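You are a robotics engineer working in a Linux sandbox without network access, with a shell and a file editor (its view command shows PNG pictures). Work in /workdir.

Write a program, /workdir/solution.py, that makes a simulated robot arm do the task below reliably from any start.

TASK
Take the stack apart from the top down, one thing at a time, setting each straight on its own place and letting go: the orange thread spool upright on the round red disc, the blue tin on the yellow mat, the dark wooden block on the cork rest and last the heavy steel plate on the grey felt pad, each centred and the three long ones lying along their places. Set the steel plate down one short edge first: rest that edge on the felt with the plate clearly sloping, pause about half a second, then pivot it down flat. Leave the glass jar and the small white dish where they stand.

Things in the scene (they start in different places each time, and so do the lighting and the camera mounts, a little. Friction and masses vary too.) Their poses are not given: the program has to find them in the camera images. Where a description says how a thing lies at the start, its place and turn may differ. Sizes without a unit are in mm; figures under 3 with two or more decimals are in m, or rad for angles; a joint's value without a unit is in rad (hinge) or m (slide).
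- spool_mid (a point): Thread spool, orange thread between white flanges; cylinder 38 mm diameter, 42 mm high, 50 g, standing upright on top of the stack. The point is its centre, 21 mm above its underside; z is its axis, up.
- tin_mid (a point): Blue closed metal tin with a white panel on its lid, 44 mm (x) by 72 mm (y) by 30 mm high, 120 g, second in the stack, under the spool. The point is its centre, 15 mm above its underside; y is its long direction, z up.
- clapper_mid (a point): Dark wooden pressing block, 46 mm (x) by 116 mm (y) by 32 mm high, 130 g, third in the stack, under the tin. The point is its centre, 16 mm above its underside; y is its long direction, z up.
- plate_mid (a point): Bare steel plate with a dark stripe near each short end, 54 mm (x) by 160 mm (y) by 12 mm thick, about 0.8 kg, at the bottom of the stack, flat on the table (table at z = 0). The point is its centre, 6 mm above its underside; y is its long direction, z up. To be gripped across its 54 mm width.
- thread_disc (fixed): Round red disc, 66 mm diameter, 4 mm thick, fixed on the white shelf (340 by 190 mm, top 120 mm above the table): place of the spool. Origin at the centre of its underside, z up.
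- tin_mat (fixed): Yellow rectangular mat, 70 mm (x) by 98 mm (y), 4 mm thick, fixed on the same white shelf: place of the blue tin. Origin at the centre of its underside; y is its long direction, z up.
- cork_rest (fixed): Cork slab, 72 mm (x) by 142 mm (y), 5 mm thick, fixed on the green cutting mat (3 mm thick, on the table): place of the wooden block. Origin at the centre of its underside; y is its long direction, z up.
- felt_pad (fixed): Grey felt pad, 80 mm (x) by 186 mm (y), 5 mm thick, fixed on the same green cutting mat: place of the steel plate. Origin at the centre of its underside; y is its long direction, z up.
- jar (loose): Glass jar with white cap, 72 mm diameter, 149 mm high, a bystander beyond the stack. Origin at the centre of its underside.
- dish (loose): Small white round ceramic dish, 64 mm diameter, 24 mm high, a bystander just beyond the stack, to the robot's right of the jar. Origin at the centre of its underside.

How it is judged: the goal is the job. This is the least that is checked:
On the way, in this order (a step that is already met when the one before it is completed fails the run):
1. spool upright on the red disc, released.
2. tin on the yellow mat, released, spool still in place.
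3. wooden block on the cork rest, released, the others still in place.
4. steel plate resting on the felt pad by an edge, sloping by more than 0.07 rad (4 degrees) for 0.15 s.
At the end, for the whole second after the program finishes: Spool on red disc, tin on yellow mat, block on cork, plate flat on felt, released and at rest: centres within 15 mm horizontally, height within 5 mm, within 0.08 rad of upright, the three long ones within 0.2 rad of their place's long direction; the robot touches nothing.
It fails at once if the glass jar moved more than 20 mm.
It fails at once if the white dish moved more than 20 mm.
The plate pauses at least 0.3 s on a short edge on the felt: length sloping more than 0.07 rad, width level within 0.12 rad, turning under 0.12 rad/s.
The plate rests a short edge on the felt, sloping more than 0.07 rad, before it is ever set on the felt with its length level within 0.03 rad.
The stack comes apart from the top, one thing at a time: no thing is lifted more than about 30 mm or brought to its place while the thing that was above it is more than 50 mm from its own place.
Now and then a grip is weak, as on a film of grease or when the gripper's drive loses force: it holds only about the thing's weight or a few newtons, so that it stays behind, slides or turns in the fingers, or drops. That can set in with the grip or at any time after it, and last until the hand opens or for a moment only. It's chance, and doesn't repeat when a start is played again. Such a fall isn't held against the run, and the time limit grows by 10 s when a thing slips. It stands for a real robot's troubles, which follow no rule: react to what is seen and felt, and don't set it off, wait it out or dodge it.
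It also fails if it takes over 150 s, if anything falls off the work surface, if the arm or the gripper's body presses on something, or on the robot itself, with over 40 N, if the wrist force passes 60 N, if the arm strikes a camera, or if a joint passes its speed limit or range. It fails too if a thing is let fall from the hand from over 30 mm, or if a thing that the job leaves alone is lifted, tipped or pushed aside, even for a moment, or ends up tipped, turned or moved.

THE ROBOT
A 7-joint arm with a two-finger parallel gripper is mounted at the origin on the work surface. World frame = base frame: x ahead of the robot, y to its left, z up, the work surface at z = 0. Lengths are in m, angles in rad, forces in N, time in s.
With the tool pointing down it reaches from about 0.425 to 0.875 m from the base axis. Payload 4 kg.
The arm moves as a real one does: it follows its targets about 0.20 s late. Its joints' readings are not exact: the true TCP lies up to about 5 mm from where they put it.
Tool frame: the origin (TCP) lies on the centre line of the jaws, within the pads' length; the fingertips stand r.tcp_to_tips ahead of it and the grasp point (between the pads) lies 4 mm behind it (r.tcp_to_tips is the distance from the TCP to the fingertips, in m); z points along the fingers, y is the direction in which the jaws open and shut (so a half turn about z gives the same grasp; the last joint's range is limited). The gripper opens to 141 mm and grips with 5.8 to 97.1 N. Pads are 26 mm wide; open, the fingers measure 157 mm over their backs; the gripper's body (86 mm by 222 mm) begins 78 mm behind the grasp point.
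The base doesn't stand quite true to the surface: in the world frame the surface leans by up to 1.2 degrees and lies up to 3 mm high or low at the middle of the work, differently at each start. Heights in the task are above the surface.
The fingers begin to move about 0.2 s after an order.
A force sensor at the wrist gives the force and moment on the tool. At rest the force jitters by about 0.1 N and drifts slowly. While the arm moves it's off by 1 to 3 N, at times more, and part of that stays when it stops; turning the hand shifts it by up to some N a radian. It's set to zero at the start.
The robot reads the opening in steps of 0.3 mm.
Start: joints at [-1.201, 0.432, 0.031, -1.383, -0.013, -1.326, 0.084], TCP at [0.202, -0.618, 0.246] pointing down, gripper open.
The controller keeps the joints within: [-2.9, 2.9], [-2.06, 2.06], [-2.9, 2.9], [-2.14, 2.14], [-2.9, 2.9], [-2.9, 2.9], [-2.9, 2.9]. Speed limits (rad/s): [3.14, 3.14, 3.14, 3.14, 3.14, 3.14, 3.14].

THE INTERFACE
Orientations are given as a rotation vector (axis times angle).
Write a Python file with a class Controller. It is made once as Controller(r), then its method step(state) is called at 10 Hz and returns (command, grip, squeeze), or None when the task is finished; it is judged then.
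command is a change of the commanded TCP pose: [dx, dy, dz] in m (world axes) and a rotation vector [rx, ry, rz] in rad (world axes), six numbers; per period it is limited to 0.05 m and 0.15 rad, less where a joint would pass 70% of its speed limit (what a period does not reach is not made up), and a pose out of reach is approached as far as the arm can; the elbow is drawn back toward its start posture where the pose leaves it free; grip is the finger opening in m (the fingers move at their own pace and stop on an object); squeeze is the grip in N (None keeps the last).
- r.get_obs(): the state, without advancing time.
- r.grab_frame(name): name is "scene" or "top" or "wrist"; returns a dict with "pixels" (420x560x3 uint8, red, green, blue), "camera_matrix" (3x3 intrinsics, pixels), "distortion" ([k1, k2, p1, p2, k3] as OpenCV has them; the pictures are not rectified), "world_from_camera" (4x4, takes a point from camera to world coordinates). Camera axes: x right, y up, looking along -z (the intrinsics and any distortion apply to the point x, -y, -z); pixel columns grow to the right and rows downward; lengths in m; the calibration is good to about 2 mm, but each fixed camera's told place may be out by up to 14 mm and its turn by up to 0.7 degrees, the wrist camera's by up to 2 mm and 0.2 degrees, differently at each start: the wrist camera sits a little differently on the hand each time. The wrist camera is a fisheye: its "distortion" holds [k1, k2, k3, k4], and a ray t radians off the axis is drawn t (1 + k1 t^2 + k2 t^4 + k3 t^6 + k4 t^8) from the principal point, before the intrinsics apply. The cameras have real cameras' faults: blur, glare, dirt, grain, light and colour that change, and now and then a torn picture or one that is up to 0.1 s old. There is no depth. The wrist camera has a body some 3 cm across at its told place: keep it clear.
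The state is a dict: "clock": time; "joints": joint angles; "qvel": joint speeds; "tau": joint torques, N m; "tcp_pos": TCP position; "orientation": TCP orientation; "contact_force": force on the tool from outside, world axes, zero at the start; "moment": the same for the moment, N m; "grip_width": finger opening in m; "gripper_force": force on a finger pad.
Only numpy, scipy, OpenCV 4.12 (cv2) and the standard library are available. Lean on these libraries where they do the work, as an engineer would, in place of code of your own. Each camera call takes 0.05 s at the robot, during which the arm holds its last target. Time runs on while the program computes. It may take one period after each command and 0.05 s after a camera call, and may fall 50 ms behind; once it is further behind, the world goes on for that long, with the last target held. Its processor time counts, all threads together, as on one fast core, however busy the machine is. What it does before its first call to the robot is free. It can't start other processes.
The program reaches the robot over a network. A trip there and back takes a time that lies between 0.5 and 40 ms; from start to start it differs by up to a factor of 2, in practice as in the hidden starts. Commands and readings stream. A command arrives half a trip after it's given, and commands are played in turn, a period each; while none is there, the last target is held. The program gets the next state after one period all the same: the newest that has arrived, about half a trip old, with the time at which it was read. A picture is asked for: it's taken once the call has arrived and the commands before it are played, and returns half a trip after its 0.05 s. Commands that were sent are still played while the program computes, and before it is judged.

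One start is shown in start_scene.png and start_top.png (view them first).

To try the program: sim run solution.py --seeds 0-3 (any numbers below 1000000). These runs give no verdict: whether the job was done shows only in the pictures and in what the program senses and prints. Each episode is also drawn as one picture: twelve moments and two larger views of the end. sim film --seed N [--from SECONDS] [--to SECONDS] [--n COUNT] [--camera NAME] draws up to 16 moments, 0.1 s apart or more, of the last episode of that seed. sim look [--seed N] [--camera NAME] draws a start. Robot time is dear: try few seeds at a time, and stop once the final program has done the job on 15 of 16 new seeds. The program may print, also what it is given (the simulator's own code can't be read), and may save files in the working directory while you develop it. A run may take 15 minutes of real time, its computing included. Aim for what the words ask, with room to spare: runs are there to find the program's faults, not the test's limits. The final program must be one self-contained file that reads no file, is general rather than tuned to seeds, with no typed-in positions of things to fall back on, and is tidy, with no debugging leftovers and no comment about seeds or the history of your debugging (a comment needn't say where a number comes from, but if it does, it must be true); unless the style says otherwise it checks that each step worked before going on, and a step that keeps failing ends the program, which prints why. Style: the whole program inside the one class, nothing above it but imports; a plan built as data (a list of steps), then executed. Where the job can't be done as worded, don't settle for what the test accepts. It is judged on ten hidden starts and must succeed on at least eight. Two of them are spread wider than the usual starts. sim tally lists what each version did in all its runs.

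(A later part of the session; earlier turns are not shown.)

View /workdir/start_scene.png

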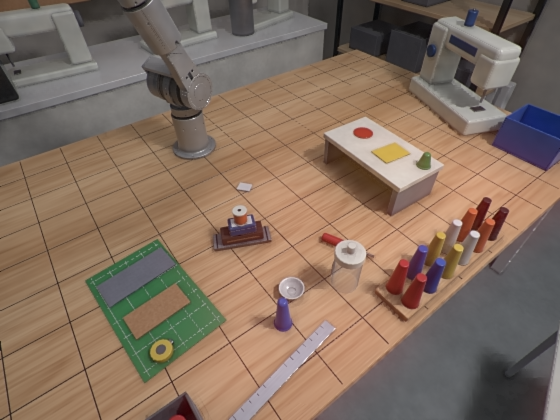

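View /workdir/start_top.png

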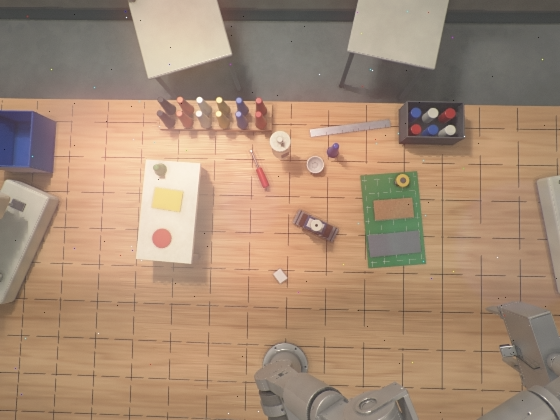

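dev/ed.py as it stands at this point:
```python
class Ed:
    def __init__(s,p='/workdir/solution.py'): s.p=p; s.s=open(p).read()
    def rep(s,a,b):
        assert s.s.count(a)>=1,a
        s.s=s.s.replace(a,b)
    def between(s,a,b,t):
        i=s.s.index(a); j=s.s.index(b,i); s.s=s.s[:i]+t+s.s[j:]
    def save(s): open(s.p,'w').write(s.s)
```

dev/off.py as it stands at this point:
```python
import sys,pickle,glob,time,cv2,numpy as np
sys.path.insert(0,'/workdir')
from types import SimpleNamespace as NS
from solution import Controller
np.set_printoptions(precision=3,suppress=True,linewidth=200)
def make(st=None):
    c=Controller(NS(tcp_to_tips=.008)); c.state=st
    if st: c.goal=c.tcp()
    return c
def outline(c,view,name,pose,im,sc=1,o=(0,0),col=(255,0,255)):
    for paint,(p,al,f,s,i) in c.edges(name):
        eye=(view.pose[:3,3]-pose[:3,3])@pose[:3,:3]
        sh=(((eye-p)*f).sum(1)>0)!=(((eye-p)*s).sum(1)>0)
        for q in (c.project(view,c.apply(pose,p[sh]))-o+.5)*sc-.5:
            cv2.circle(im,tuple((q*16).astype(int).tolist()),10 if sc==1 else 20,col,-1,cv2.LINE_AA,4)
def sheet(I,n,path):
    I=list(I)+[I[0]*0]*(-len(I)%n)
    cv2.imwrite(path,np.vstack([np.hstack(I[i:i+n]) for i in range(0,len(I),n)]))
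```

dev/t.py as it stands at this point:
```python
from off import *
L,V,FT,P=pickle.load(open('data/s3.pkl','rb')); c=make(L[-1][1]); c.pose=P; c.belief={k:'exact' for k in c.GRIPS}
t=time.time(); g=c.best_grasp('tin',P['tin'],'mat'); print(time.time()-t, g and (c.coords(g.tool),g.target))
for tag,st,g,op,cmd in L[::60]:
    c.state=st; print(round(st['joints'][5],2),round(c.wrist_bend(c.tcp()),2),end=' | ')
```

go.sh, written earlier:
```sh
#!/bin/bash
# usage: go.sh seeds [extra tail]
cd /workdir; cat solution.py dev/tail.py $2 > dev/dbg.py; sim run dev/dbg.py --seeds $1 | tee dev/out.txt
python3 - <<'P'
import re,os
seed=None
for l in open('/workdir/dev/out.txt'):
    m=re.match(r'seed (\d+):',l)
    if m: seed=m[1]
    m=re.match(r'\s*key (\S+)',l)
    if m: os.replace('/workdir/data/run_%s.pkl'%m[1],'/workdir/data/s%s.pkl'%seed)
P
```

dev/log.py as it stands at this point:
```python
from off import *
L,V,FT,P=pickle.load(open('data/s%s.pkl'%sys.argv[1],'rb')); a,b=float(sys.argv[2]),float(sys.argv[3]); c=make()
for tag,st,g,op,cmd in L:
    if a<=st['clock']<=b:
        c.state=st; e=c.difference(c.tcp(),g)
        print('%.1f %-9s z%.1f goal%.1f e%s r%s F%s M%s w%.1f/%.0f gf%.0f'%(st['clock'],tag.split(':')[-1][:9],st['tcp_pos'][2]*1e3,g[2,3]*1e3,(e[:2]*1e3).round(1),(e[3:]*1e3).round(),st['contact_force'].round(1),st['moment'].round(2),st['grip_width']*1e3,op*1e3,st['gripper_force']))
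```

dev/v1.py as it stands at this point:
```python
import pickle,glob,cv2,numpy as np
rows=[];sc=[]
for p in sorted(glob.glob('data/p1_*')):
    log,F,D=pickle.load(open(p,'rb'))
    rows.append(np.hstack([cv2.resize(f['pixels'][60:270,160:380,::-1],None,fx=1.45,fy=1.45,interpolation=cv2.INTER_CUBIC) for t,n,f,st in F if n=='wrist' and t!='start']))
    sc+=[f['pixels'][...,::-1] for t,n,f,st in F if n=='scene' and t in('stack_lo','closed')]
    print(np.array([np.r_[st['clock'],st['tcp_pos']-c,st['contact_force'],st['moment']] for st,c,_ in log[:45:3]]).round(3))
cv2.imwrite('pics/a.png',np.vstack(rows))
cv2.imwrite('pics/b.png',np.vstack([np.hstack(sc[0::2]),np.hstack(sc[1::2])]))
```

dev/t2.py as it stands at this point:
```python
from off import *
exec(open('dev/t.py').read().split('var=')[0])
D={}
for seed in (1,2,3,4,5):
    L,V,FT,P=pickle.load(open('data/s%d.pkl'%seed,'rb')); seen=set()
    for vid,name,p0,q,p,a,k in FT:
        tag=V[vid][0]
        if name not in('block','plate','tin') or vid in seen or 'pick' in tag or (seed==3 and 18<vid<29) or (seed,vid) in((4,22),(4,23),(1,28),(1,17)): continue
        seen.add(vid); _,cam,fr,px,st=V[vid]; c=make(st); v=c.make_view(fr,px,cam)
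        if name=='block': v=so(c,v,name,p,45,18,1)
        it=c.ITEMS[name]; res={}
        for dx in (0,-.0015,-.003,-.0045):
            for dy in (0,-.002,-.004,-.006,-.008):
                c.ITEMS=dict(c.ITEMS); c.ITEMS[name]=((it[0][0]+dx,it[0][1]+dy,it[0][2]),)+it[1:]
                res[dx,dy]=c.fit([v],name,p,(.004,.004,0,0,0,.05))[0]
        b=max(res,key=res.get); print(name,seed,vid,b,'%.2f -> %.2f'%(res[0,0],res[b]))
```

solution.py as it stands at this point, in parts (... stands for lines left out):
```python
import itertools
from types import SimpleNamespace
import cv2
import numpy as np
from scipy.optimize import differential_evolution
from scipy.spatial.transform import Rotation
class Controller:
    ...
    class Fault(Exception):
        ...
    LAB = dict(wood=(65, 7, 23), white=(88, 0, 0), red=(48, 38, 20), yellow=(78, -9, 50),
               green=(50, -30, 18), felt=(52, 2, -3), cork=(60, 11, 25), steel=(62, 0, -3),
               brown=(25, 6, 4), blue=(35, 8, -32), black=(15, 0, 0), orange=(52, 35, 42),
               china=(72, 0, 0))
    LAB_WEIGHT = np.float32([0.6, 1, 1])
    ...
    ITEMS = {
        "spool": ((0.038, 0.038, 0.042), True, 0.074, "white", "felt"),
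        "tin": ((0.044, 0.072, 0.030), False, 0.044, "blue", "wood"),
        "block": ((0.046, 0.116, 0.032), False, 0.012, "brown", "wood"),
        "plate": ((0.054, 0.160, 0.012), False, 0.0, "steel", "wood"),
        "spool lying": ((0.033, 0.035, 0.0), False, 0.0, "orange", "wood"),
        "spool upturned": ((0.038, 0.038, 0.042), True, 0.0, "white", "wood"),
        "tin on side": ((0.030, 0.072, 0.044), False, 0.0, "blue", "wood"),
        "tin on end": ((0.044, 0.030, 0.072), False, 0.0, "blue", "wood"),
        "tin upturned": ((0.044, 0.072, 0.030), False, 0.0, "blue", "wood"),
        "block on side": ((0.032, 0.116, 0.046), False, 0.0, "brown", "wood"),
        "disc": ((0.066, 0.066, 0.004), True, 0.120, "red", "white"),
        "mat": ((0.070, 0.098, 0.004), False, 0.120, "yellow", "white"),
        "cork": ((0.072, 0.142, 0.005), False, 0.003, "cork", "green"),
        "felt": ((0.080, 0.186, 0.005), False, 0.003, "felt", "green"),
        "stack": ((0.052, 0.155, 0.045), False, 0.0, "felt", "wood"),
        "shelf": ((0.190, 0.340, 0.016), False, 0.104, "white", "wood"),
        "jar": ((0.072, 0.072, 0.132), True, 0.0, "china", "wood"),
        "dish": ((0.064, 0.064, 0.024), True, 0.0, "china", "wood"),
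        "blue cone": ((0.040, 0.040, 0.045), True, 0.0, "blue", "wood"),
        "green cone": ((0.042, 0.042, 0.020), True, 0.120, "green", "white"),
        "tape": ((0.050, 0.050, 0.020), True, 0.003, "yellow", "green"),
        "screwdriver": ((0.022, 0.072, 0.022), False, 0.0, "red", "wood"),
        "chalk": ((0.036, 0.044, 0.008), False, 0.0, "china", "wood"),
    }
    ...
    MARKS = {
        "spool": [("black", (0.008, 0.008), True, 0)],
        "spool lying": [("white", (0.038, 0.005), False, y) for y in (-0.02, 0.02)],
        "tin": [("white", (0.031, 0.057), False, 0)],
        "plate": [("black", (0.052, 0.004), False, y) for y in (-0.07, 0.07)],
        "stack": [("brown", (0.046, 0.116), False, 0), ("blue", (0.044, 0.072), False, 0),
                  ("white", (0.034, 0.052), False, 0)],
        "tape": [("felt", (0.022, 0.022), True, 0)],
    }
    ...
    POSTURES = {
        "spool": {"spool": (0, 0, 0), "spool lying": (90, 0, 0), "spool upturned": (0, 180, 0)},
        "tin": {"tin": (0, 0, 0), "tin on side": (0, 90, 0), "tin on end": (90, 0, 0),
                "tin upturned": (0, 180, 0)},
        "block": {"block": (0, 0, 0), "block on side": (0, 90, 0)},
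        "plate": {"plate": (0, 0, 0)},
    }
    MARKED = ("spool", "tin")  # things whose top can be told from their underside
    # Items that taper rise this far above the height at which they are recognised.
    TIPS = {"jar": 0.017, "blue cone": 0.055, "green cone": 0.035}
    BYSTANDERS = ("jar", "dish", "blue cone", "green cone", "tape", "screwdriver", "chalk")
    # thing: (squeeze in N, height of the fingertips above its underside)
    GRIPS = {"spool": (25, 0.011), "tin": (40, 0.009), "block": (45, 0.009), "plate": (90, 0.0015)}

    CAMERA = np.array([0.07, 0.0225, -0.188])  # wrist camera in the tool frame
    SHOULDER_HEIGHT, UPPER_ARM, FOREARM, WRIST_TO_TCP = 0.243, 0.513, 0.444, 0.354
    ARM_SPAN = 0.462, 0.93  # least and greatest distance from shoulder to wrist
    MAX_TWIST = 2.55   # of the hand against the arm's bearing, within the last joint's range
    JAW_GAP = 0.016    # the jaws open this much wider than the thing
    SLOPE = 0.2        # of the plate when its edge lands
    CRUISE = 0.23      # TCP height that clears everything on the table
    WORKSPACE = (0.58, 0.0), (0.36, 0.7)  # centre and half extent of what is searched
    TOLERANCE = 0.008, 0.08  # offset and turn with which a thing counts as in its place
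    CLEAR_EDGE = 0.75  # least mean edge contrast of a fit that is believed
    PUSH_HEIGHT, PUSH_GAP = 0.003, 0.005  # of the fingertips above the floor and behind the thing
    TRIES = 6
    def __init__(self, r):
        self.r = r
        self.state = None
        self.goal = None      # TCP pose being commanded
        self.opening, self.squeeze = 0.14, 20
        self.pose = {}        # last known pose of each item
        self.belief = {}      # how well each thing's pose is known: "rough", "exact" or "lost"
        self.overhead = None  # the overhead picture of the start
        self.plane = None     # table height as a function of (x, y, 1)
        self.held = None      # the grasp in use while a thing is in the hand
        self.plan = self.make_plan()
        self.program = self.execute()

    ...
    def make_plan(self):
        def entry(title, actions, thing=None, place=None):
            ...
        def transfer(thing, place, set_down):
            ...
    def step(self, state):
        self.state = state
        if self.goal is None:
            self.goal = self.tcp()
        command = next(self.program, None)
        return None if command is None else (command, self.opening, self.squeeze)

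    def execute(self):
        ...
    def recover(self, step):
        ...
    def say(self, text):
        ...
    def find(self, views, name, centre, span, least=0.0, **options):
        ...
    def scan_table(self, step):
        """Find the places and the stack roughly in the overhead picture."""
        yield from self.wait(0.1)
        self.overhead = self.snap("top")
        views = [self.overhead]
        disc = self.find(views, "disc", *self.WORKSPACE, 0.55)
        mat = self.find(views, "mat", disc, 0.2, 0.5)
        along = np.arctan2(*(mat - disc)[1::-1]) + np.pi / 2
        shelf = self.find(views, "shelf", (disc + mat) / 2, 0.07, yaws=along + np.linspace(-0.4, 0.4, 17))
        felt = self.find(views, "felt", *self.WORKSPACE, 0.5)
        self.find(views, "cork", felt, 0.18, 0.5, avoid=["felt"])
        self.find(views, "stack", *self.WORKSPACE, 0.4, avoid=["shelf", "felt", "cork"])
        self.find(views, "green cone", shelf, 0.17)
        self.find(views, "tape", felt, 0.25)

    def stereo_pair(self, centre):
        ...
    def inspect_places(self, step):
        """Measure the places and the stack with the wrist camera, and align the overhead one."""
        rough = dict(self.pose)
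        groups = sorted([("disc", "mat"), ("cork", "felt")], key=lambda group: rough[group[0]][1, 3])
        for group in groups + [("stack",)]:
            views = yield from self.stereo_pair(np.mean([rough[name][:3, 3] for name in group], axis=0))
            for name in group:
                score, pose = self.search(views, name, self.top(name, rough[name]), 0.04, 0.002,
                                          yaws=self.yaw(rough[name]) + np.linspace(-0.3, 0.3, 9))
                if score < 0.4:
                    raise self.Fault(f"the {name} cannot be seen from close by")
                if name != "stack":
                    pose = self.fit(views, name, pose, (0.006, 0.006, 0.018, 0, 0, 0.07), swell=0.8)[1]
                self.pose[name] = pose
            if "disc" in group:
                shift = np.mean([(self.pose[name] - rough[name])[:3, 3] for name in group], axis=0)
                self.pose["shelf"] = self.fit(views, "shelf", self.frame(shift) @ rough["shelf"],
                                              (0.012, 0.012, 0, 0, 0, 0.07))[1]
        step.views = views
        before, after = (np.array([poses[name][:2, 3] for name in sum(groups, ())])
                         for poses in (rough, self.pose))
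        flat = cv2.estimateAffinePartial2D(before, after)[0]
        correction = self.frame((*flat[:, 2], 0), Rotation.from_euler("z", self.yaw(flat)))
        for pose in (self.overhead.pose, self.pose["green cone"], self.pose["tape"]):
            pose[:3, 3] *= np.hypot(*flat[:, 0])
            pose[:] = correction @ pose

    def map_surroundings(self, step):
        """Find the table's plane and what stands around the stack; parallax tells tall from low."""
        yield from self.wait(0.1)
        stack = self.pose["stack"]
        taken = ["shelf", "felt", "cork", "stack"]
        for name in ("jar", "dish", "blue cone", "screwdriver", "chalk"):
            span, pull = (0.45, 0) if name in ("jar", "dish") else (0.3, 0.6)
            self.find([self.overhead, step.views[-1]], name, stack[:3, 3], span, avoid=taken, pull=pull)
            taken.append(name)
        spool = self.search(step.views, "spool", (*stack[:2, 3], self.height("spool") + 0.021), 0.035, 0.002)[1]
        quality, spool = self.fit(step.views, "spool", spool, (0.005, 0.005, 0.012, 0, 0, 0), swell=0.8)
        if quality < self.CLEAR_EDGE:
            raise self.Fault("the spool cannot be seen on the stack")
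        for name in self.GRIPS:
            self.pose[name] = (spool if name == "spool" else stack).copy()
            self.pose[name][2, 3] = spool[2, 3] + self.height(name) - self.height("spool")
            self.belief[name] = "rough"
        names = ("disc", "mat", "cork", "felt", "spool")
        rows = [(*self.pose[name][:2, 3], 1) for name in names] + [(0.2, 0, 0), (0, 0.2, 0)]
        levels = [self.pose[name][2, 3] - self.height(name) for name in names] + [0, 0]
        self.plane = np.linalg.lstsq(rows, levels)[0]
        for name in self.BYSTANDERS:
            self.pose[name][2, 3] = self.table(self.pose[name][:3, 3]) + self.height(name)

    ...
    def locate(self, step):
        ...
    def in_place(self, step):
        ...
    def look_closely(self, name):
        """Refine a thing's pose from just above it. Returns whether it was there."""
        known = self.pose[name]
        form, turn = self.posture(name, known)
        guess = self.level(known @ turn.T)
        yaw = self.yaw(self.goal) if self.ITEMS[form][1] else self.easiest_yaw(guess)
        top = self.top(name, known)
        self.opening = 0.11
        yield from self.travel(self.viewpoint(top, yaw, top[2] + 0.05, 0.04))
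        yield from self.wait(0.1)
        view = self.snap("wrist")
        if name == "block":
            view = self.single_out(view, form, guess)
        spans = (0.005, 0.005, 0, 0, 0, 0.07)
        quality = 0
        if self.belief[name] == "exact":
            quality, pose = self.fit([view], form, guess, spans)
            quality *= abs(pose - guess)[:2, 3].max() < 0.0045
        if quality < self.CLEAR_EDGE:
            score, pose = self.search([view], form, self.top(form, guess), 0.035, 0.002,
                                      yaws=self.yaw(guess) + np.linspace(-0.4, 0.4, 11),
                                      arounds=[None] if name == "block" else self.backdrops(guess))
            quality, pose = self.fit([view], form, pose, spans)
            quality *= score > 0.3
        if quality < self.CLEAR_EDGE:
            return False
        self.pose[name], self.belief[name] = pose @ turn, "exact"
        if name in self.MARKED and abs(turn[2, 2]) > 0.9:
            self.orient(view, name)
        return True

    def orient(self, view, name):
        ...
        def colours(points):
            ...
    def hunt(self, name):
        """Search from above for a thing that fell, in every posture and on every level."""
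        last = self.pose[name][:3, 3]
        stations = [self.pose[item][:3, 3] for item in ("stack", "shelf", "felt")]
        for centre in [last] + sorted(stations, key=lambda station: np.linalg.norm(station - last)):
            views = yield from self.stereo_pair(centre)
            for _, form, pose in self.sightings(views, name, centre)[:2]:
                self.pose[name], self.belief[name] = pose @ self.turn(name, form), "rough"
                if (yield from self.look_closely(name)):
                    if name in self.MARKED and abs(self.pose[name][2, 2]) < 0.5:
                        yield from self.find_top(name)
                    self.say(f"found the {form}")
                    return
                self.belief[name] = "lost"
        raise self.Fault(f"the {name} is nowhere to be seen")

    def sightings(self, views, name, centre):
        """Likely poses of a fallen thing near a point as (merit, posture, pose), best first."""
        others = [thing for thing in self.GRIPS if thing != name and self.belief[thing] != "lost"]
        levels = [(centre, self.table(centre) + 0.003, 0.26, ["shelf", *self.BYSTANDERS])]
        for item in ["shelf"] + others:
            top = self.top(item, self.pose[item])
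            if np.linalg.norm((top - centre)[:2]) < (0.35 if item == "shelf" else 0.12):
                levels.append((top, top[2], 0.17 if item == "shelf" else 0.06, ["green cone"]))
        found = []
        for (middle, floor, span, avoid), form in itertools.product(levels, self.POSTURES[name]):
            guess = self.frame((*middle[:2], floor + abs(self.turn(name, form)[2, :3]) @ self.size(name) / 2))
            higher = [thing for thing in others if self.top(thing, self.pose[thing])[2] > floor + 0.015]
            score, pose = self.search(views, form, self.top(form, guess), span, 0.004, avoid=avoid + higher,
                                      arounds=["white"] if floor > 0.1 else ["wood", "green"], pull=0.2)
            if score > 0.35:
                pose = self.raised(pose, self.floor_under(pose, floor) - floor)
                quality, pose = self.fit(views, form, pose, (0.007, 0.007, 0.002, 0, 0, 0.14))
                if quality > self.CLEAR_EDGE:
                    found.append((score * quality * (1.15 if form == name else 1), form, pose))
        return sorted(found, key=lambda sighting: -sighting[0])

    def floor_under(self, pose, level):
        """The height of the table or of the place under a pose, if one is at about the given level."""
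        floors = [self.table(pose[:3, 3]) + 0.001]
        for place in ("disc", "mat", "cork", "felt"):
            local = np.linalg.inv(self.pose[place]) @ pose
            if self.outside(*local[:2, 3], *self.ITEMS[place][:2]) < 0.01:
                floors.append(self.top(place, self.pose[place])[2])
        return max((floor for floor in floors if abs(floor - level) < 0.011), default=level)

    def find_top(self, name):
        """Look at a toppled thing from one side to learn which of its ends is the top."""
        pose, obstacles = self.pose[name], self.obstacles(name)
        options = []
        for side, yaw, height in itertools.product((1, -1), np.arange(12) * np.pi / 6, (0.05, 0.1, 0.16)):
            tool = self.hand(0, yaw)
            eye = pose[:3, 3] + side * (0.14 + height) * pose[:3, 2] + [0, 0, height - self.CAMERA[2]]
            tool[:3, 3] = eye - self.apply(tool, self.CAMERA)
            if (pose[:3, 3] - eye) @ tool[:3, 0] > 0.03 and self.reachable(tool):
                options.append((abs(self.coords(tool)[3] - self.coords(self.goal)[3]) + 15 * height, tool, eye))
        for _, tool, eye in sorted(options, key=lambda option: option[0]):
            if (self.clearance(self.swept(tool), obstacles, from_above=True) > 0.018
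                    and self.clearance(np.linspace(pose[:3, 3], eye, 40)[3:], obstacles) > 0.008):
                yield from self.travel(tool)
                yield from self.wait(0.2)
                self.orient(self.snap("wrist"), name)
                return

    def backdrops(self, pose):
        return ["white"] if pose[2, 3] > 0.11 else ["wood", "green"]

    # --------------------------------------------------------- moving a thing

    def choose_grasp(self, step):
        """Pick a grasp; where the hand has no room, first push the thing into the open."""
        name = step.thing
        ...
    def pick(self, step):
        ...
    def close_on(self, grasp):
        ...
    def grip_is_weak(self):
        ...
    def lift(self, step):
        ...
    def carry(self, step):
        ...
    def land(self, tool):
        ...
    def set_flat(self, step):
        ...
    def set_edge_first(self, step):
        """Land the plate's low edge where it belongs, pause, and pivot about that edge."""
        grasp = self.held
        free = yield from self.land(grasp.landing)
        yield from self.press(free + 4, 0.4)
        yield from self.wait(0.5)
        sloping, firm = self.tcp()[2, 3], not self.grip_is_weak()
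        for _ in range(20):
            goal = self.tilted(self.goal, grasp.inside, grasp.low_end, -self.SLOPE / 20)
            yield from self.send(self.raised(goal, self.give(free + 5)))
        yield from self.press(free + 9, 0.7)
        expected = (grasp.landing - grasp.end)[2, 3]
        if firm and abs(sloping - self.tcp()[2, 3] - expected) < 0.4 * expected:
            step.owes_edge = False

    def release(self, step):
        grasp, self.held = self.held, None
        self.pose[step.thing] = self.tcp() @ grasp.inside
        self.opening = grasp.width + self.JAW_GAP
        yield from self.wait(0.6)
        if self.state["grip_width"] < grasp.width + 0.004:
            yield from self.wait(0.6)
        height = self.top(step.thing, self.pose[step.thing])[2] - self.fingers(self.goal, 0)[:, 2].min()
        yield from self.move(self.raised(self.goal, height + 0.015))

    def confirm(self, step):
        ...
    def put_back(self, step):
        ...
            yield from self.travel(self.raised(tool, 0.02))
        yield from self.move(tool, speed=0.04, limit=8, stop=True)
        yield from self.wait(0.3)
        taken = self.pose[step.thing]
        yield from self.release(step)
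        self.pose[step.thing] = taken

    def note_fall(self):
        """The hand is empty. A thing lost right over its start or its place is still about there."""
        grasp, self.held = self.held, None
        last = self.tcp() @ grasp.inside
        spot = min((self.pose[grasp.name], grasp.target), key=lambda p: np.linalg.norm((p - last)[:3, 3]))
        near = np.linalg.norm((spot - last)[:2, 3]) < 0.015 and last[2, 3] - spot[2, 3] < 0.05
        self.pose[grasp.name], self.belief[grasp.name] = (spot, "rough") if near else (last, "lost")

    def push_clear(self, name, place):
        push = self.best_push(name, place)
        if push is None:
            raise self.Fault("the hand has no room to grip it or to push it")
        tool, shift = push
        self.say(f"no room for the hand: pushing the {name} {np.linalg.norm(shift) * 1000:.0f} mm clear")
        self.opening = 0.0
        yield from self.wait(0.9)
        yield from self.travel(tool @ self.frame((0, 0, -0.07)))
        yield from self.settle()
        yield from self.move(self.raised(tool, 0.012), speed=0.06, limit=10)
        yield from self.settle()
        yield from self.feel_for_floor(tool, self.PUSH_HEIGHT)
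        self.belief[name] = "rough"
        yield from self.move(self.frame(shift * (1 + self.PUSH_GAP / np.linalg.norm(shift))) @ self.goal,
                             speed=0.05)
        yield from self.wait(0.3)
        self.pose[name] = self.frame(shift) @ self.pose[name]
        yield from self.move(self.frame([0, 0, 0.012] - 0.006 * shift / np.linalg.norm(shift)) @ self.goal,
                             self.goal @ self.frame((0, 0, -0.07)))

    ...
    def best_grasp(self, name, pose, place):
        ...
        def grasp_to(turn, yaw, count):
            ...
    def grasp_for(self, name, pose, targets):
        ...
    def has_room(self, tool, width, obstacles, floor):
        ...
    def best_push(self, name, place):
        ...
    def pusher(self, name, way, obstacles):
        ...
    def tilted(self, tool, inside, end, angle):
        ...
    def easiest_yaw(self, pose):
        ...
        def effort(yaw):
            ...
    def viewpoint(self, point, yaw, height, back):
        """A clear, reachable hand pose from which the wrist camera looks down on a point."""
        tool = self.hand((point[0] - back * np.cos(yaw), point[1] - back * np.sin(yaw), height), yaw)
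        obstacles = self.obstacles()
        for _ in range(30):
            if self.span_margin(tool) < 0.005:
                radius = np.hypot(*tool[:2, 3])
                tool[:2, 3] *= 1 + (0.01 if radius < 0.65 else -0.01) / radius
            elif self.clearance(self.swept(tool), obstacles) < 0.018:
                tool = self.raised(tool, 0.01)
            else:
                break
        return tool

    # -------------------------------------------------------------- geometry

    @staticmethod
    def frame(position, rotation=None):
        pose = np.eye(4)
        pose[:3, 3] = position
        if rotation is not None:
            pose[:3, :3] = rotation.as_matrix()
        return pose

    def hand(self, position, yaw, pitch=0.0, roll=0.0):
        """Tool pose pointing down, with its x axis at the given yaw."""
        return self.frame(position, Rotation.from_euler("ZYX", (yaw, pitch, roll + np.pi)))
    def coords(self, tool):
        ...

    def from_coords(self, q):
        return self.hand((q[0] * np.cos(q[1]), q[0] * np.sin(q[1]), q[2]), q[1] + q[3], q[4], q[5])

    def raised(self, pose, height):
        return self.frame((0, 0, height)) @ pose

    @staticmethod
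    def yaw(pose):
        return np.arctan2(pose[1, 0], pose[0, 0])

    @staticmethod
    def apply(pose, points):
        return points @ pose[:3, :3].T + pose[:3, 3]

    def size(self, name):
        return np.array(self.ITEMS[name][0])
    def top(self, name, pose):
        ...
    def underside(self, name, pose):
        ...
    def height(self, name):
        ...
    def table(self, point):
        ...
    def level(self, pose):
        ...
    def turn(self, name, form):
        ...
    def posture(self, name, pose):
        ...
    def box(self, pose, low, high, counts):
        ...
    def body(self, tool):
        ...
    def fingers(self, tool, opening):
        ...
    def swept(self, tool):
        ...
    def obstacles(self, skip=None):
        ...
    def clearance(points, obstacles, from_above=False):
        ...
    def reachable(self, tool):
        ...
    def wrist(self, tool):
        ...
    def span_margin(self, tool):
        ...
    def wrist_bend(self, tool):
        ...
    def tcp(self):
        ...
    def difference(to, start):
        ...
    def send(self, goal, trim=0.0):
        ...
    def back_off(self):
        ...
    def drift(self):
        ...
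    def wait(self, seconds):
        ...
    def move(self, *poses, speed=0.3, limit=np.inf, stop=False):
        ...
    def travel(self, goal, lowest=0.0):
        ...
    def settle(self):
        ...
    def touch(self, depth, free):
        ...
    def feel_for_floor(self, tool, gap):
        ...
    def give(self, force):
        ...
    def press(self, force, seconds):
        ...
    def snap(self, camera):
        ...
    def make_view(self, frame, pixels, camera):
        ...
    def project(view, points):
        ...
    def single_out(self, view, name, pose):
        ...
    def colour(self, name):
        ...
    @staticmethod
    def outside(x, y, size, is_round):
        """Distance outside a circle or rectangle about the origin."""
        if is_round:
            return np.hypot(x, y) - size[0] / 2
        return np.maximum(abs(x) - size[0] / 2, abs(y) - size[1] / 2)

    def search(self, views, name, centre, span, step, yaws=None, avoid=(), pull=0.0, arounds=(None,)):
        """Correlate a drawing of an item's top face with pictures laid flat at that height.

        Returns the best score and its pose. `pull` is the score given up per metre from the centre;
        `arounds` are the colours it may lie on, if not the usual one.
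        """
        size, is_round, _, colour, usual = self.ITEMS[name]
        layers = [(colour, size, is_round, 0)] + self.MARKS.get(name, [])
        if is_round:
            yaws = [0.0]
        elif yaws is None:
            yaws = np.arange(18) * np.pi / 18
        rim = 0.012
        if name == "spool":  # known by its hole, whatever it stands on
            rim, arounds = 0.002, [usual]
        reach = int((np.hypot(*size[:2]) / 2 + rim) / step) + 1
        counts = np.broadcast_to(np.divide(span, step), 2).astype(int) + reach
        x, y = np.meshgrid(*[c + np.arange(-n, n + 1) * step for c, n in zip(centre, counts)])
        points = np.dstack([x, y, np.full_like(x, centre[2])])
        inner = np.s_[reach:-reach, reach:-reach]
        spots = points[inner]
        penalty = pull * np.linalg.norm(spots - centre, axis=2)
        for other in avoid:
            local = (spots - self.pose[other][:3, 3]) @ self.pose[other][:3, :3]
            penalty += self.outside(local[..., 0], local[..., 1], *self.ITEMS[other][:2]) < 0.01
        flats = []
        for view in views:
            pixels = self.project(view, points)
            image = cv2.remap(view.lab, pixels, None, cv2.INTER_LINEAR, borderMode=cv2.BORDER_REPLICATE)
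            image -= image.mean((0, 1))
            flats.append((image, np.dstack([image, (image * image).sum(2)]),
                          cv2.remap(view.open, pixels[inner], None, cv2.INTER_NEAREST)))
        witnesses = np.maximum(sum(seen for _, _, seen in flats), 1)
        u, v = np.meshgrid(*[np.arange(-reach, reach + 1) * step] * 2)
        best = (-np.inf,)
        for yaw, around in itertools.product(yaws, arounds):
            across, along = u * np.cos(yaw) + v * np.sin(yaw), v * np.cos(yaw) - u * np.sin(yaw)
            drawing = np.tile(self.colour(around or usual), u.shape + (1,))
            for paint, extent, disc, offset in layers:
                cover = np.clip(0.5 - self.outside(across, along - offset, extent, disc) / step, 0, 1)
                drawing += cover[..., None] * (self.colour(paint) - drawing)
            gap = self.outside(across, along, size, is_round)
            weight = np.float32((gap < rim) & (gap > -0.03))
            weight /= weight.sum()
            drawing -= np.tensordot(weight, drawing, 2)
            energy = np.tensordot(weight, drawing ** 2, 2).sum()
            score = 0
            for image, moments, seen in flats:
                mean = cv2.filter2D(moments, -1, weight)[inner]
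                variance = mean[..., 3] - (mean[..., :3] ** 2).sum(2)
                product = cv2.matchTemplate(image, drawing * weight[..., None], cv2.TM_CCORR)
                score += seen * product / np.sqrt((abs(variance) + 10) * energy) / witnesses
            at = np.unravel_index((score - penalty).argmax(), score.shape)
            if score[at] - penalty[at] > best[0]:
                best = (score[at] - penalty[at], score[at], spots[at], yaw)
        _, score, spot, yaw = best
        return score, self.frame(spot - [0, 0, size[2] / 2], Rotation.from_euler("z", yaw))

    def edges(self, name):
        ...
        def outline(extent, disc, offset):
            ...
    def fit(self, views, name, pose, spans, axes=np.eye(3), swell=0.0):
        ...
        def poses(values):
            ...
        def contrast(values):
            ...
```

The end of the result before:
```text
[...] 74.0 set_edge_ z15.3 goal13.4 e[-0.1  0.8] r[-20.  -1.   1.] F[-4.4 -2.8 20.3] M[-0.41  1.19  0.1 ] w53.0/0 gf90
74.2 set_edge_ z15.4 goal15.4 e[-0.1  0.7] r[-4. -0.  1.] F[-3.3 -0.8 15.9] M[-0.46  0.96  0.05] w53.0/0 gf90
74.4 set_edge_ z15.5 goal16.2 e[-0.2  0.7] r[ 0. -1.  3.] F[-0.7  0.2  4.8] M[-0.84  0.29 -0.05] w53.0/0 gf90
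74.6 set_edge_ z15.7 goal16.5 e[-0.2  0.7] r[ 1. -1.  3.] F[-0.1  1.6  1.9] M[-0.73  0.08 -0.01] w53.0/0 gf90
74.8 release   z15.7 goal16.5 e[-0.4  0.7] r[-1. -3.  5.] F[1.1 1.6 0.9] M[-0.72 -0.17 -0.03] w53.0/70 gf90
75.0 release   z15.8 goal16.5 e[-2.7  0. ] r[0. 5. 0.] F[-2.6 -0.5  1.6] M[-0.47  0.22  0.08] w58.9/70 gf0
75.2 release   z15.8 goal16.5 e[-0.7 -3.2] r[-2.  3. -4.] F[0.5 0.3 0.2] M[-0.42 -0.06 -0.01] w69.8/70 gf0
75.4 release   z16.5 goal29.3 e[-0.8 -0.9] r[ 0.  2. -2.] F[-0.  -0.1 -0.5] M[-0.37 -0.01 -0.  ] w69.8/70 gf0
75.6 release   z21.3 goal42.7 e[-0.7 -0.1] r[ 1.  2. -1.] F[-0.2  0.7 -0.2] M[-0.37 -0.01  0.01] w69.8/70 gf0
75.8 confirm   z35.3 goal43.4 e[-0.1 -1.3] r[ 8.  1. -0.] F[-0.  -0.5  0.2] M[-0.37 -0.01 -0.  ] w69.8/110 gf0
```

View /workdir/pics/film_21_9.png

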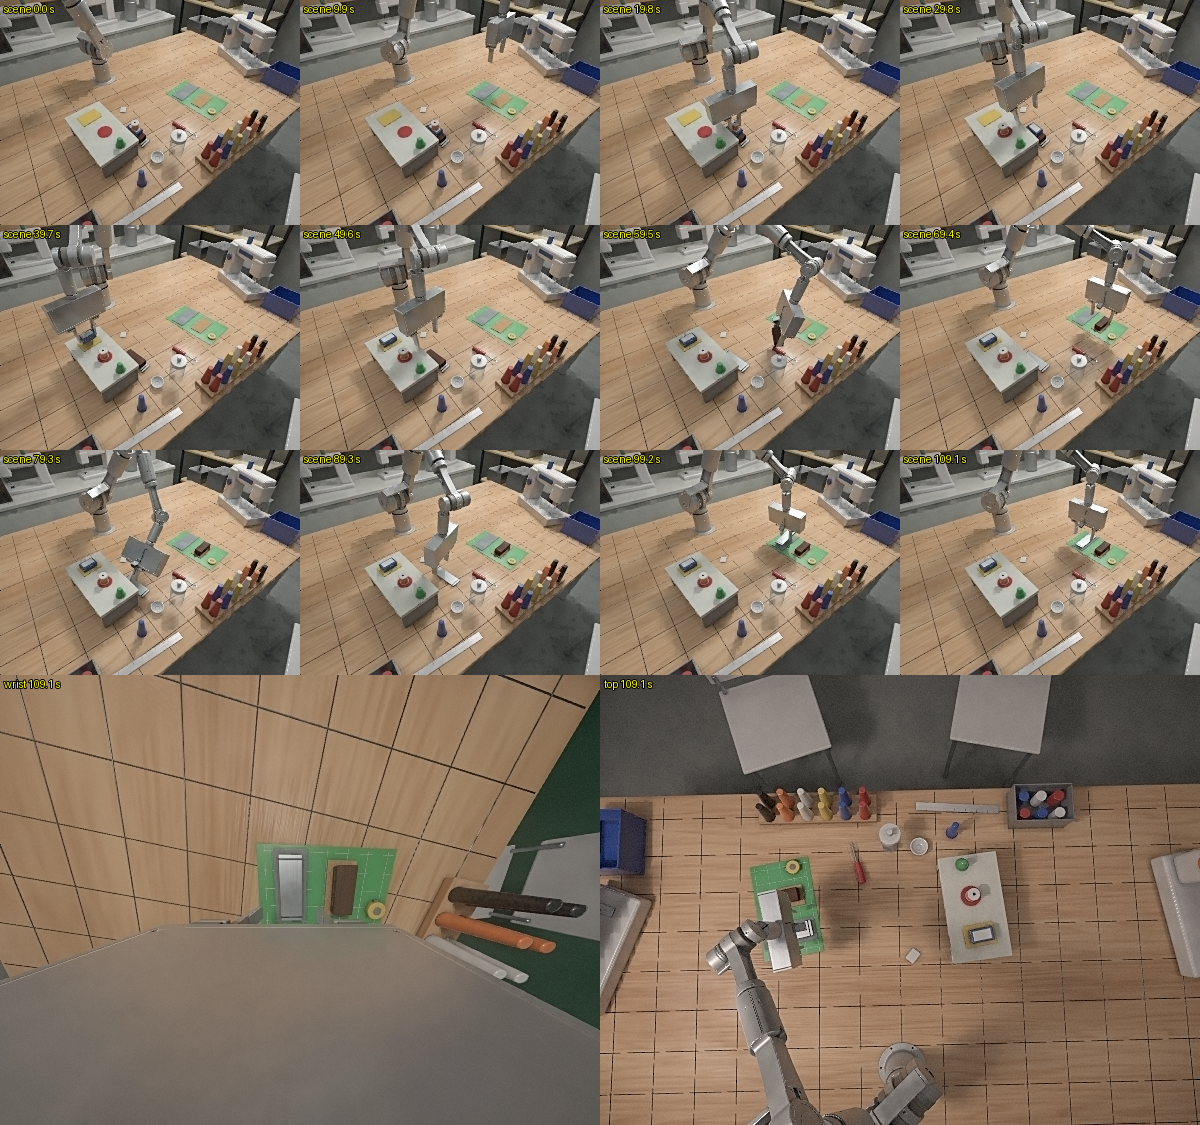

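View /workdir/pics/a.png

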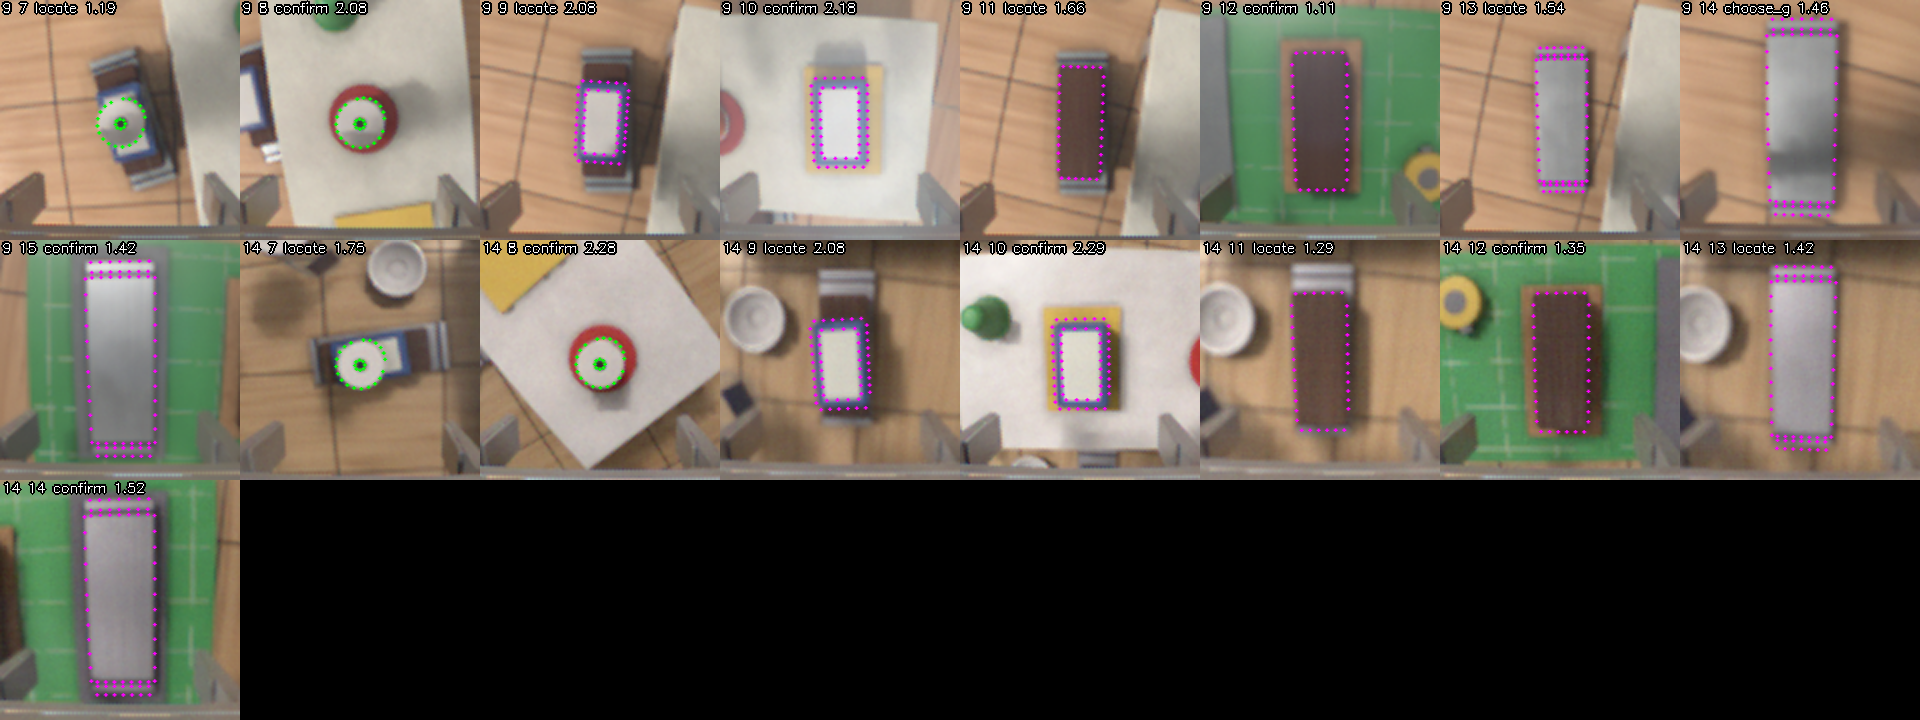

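```bash
cd /workdir; python3 - <<'E'
import sys; sys.path.insert(0,'dev')
from ed import Ed
e=Ed()
e.between("        yield from self.press(free + 4, 0.4)","    def release(",'''        yield from self.press(free + 6, 0.3)
        yield from self.wait(0.3)
        sloping, firm = self.tcp()[2, 3], not self.grip_is_weak()
        progress = (1 - np.cos(np.linspace(0, np.pi, 26))) / 2
        for done, share in zip(progress, np.diff(progress)):
            if done > 0.7 and self.state["contact_force"][2] - free > 14:
                break
            goal = self.tilted(self.goal, grasp.inside, grasp.low_end, -self.SLOPE * share)
            yield from self.send(self.raised(goal, self.give(free + 6)))
        yield from self.press(free + 10, 0.6)
        expected = (grasp.landing - grasp.end)[2, 3]
        if firm and abs(sloping - self.tcp()[2, 3] - expected) < 0.45 * expected:
            step.owes_edge = False

''')
e.rep("        if name in self.MARKED and abs(turn[2, 2]) > 0.9:","        if name in self.MARKED and name in self.fallen and abs(turn[2, 2]) > 0.9:")
e.rep("        last = self.pose[name][:3, 3]\n","        self.fallen.add(name)\n        last = self.pose[name][:3, 3]\n")
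e.rep("        self.overhead = None  # the overhead picture of the start\n","        self.fallen = set()   # things that may have turned over\n        self.home = None      # the start pose, where the arm hides nothing from the fixed cameras\n        self.overview = None  # a fixed camera's picture of the start\n")
e.rep("self.overhead","self.overview")
e.rep("            self.goal = self.tcp()\n        command = next","            self.goal = self.home = self.tcp()\n        command = next")
e.rep('''        """Find the places and the stack roughly in the overhead picture."""
        yield from self.wait(0.1)
        self.overview = self.snap("top")
''','''        """Find the places and the stack roughly with a fixed camera; the other one is the reserve."""
        yield from self.move(self.home)
        self.overview = self.snap(("top", "scene")[step.failures % 2])
''')
e.rep("and align the overhead one","and align the fixed one")
e.between("    def note_fall","    def push_clear",'''    def note_fall(self):
        """The hand is empty. A thing lost right over its start has stayed about there."""
        name, last = self.held.name, self.tcp() @ self.held.inside
        self.held = None
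        moved = (last - self.pose[name])[:3, 3]
        if np.hypot(*moved[:2]) < 0.01 and moved[2] < 0.045:
            self.belief[name] = "rough"
        else:
            self.pose[name], self.belief[name] = last, "lost"

''')
e.between("    def floor_under","    def find_top",'''    def floor_under(self, pose, things):
        """The height of the highest surface under a pose."""
        floors = [self.table(pose[:3, 3]) + 0.001]
        for item in ["shelf", "disc", "mat", "cork", "felt", *things]:
            local = np.linalg.inv(self.level(self.pose[item])) @ pose
            top = self.top(item, self.pose[item])[2]
            if self.outside(*local[:2, 3], *self.ITEMS[item][:2]) < 0.005 and top < pose[2, 3] + 0.02:
                floors.append(top)
        return max(floors)

''')
e.rep("self.floor_under(pose, floor)","self.floor_under(pose, others)")
e.rep('''                radius = np.hypot(*tool[:2, 3])
                tool[:2, 3] *= 1 + (0.01 if radius < 0.65 else -0.01) / radius
''','''                radius = np.hypot(*tool[:2, 3])
                if radius < 0.6 and tool[2, 3] < self.CRUISE:
                    tool[2, 3] += 0.01
                else:
                    tool[:2, 3] *= 1 + (0.01 if radius < 0.6 else -0.01) / radius
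''')
e.rep("if self.span_margin(tool) < 0.005:","if self.span_margin(tool) < 0.012:")
e.rep("        for _ in range(30):\n            if self.span","        for _ in range(40):\n            if self.span")
e.save()
E
cat > dev/obs.py <<'E'
from off import *
I=[]
for seed in sys.argv[1:]:
    L,V,FT,P=pickle.load(open('data/s%s.pkl'%seed,'rb'))
    tag,cam,fr,px,st=V[6]; c=make(st); v=c.make_view(fr,px,cam); c.pose=P
    o=np.array([130,50]); sc=2; im=cv2.resize(px[50:260,130:430,::-1],None,fx=sc,fy=sc,interpolation=cv2.INTER_CUBIC)
    c.belief={k:'lost' for k in c.GRIPS}
    for (p,size,rd),col in zip(c.obstacles(),[(0,0,255),(0,255,0),(255,255,0)]+[(255,0,255)]*9):
        t=np.linspace(0,2*np.pi,17) if rd else np.arange(5)*np.pi/2+np.pi/4
        q=np.c_[np.cos(t),np.sin(t)]*size[:2]/2*(1 if rd else 2**.5); q=np.concatenate([np.linspace(a,b,6) for a,b in zip(q,q[1:])])
        for z in(-.5,.5): cv2.polylines(im,[((c.project(v,c.apply(p,np.c_[q,np.full(len(q),z*size[2])]))-o+.5)*sc).astype('i4')],False,col,1)
    I.append(cv2.putText(im,seed,(3,20),0,.7,(255,0,255),2))
sheet(I,3,'pics/b.png')
E
dev/go.sh 24; dev/go.sh 26; dev/go.sh 29;  python3 dev/obs.py 2 3 7 9 10 14 24 26 29
```

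View /workdir/pics/b.png

```text
seed 24: ran (77.29 s, 2.43 s of it while the program computed)
  peaks (forces smoothed over 0.04 s; joint_speed as a share of its limit): {'wrist_N': 13.02, 'joint_speed': 0.23}
  printed:
    [ 13.7 s] survey: done
    [ 27.2 s]   offset [ 0.8 -1.2 27.6] yaw -0.867 q 2.32
    [ 27.2 s] spool onto disc: done
    [ 41.3 s]   offset [ 0.1 -0.5 23. ] yaw -0.019 q 2.56
    [ 41.3 s] tin onto mat: done
    [ 56.0 s]   offset [ 1.5  2.4 21.7] yaw 0.003 q 1.88
    [ 56.0 s] block onto cork: done
    [ 64.5 s]   grasp pitch 0.26 shift 0.002 width 0.054
    [ 75.7 s]   offset [0.4 0.2 9.1] yaw 0.004 q 1.73
    [ 75.7 s] plate onto felt: done
    key 44839_938
seed 24 drawn, picture: /workdir/pics/film_24_24.png
1 run
seed 26: ran (78.79 s, 2.51 s of it while the program computed)
  peaks (forces smoothed over 0.04 s; joint_speed as a share of its limit): {'wrist_N': 18.53, 'joint_speed': 0.22}
  printed:
    [ 14.5 s] survey: done
    [ 27.9 s]   offset [ 0.   0.5 27. ] yaw 0.499 q 1.64
    [ 27.9 s] spool onto disc: done
    [ 42.0 s]   offset [-0.9  0.8 18.7] yaw -0.020 q 1.80
    [ 42.0 s] tin onto mat: done
    [ 56.7 s]   offset [ 1.2 -0.  22.5] yaw -0.018 q 1.34
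    [ 56.7 s] block onto cork: done
    [ 65.9 s]   grasp pitch -0.00 shift -0.007 width 0.054
    [ 77.2 s]   offset [-0.1  1.3 12.9] yaw -0.006 q 1.35
    [ 77.2 s] plate onto felt: done
    key 47901_2588
seed 26 drawn, picture: /workdir/pics/film_25_26.png
1 run
seed 29: ran (81.3 s, 2.49 s of it while the program computed)
  peaks (forces smoothed over 0.04 s; joint_speed as a share of its limit): {'wrist_N': 13.23, 'joint_speed': 0.35}
  printed:
    [ 14.2 s] survey: done
    [ 29.4 s]   offset [-0.7 -1.6 27.3] yaw 0.501 q 2.06
    [ 29.4 s] spool onto disc: done
    [ 45.4 s]   offset [-0.4  0.9 21.6] yaw -0.006 q 2.39
    [ 45.4 s] tin onto mat: done
    [ 59.8 s]   offset [-1.6 -2.  20.8] yaw -0.003 q 1.38
    [ 59.8 s] block onto cork: done
    [ 79.8 s]   offset [ 0.7  0.8 10.4] yaw -0.004 q 1.57
    [ 79.8 s] plate onto felt: done
    key 48428_1172
seed 29 drawn, picture: /workdir/pics/film_26_29.png
1 run
```

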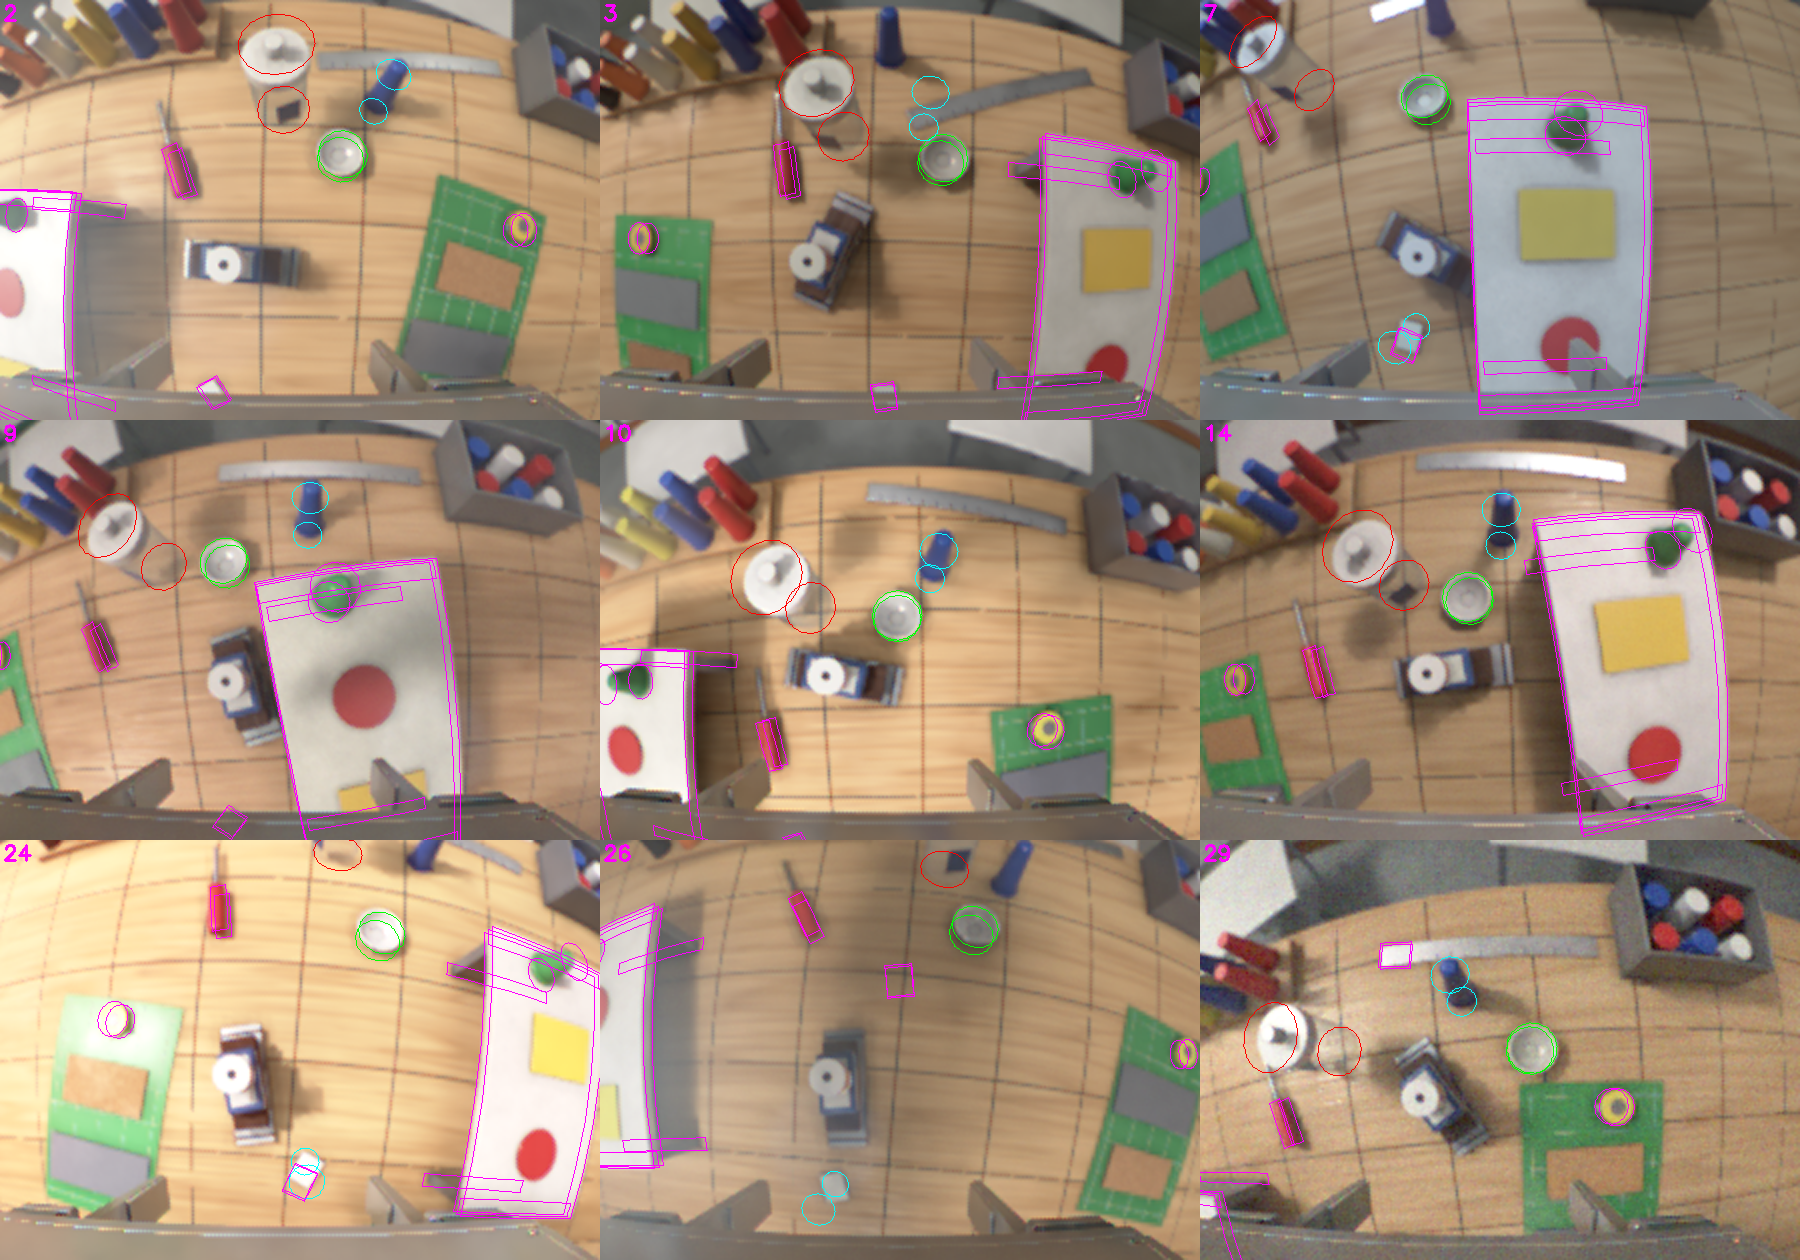

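```bash
cd /workdir; python3 - <<'E'
import sys; sys.path.insert(0,'dev')
from ed import Ed
e=Ed()
e.rep('''        for name in ("jar", "dish", "blue cone", "screwdriver", "chalk"):
            span, pull = (0.45, 0) if name in ("jar", "dish") else (0.3, 0.6)
            self.find([self.overview, step.views[-1]], name, stack[:3, 3], span, avoid=taken, pull=pull)
''','''        for name, pull, noise in (("jar", 0, 10), ("dish", 0, 10), ("blue cone", 0.25, 600),
                                  ("screwdriver", 0.3, 100), ("chalk", 0.6, 10)):
            self.find([self.overview, step.views[-1]], name, stack[:3, 3], 0.45 if pull < 0.3 else 0.32,
                      avoid=taken, pull=pull, noise=noise)
''')
e.rep("pull=0.0, arounds=(None,)):","pull=0.0, arounds=(None,),\n               noise=10):")
e.rep("if not the usual one.","if not the usual one; a larger `noise` variance\n        favours stronger contrast.")
e.rep("(abs(variance) + 10)","(abs(variance) + noise)")
e.rep('"blue cone": 0.055','"blue cone": 0.065')
e.rep('''    def backdrops(self, pose):
        return ["white"] if pose[2, 3] > 0.11 else ["wood", "green"]
''','''    @staticmethod
    def backdrops(name, pose):
        """The colours a thing may lie on at the height of a pose."""
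        return ["white"] if pose[2, 3] > 0.11 else ["wood", "green"] + ["felt"] * (name == "plate")
''')
e.rep("self.backdrops(guess)","self.backdrops(name, guess)")
e.rep('arounds=["white"] if floor > 0.1 else ["wood", "green"], pull','arounds=self.backdrops(name, guess), pull')
e.save()
E
cat > dev/t.py <<'E'
from off import *
for seed in (4,5,7,9,10,14,24,26,29):
    L,V,FT,P=pickle.load(open('data/s%d.pkl'%seed,'rb'))
    for vid,name,p0,q,p,a,k in FT:
        if name=='plate' and 'confirm' in V[vid][0]:
            _,cam,fr,px,st=V[vid]; c=make(st); v=c.make_view(fr,px,cam); o=[]
            for ar in ('wood','green','felt'):
                s,p1=c.search([v],name,c.top(name,p)+[.01,.01,0],.035,.002,yaws=c.yaw(p)+np.linspace(-.4,.4,11)+.03,arounds=[ar])
                q2,p2=c.fit([v],name,p1,(.005,.005,0,0,0,.07)); o.append('%s %.2f q%.2f %s'%(ar,s,q2,((p2-p)[:2,3]*1e3).round()))
            print(seed,o)
E
python3 dev/t.py
```

```text
4 ['wood 0.24 q0.93 [-6. 15.]', 'green 0.52 q1.38 [-1.  0.]', 'felt 0.24 q1.50 [ 0. -0.]']
5 ['wood 0.21 q0.77 [17. 19.]', 'green 0.52 q1.05 [-7. 14.]', 'felt 0.16 q1.40 [-0. -0.]']
7 ['wood 0.26 q0.81 [12. 22.]', 'green 0.55 q1.04 [13. 13.]', 'felt 0.23 q1.46 [0. 0.]']
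9 ['wood 0.21 q0.76 [-16.  18.]', 'green 0.47 q1.20 [9. 2.]', 'felt 0.21 q1.18 [-2. 12.]']
10 ['wood 0.25 q0.79 [ -7. -22.]', 'green 0.54 q1.05 [12. -9.]', 'felt 0.36 q1.42 [-0. -0.]']
14 ['wood 0.21 q1.12 [ 13. -12.]', 'green 0.55 q1.22 [11.  1.]', 'felt 0.25 q1.52 [-0. -0.]']
24 ['wood 0.24 q1.02 [-13. -11.]', 'green 0.54 q1.00 [13. 10.]', 'felt 0.32 q1.73 [-0. -0.]']
26 ['wood 0.22 q0.73 [-13. -18.]', 'green 0.52 q0.95 [-12.  -9.]', 'felt 0.22 q1.35 [-0. -0.]']
29 ['wood 0.25 q1.10 [15. 15.]', 'green 0.50 q1.25 [15. -1.]', 'felt 0.33 q1.57 [-0. -0.]']
```

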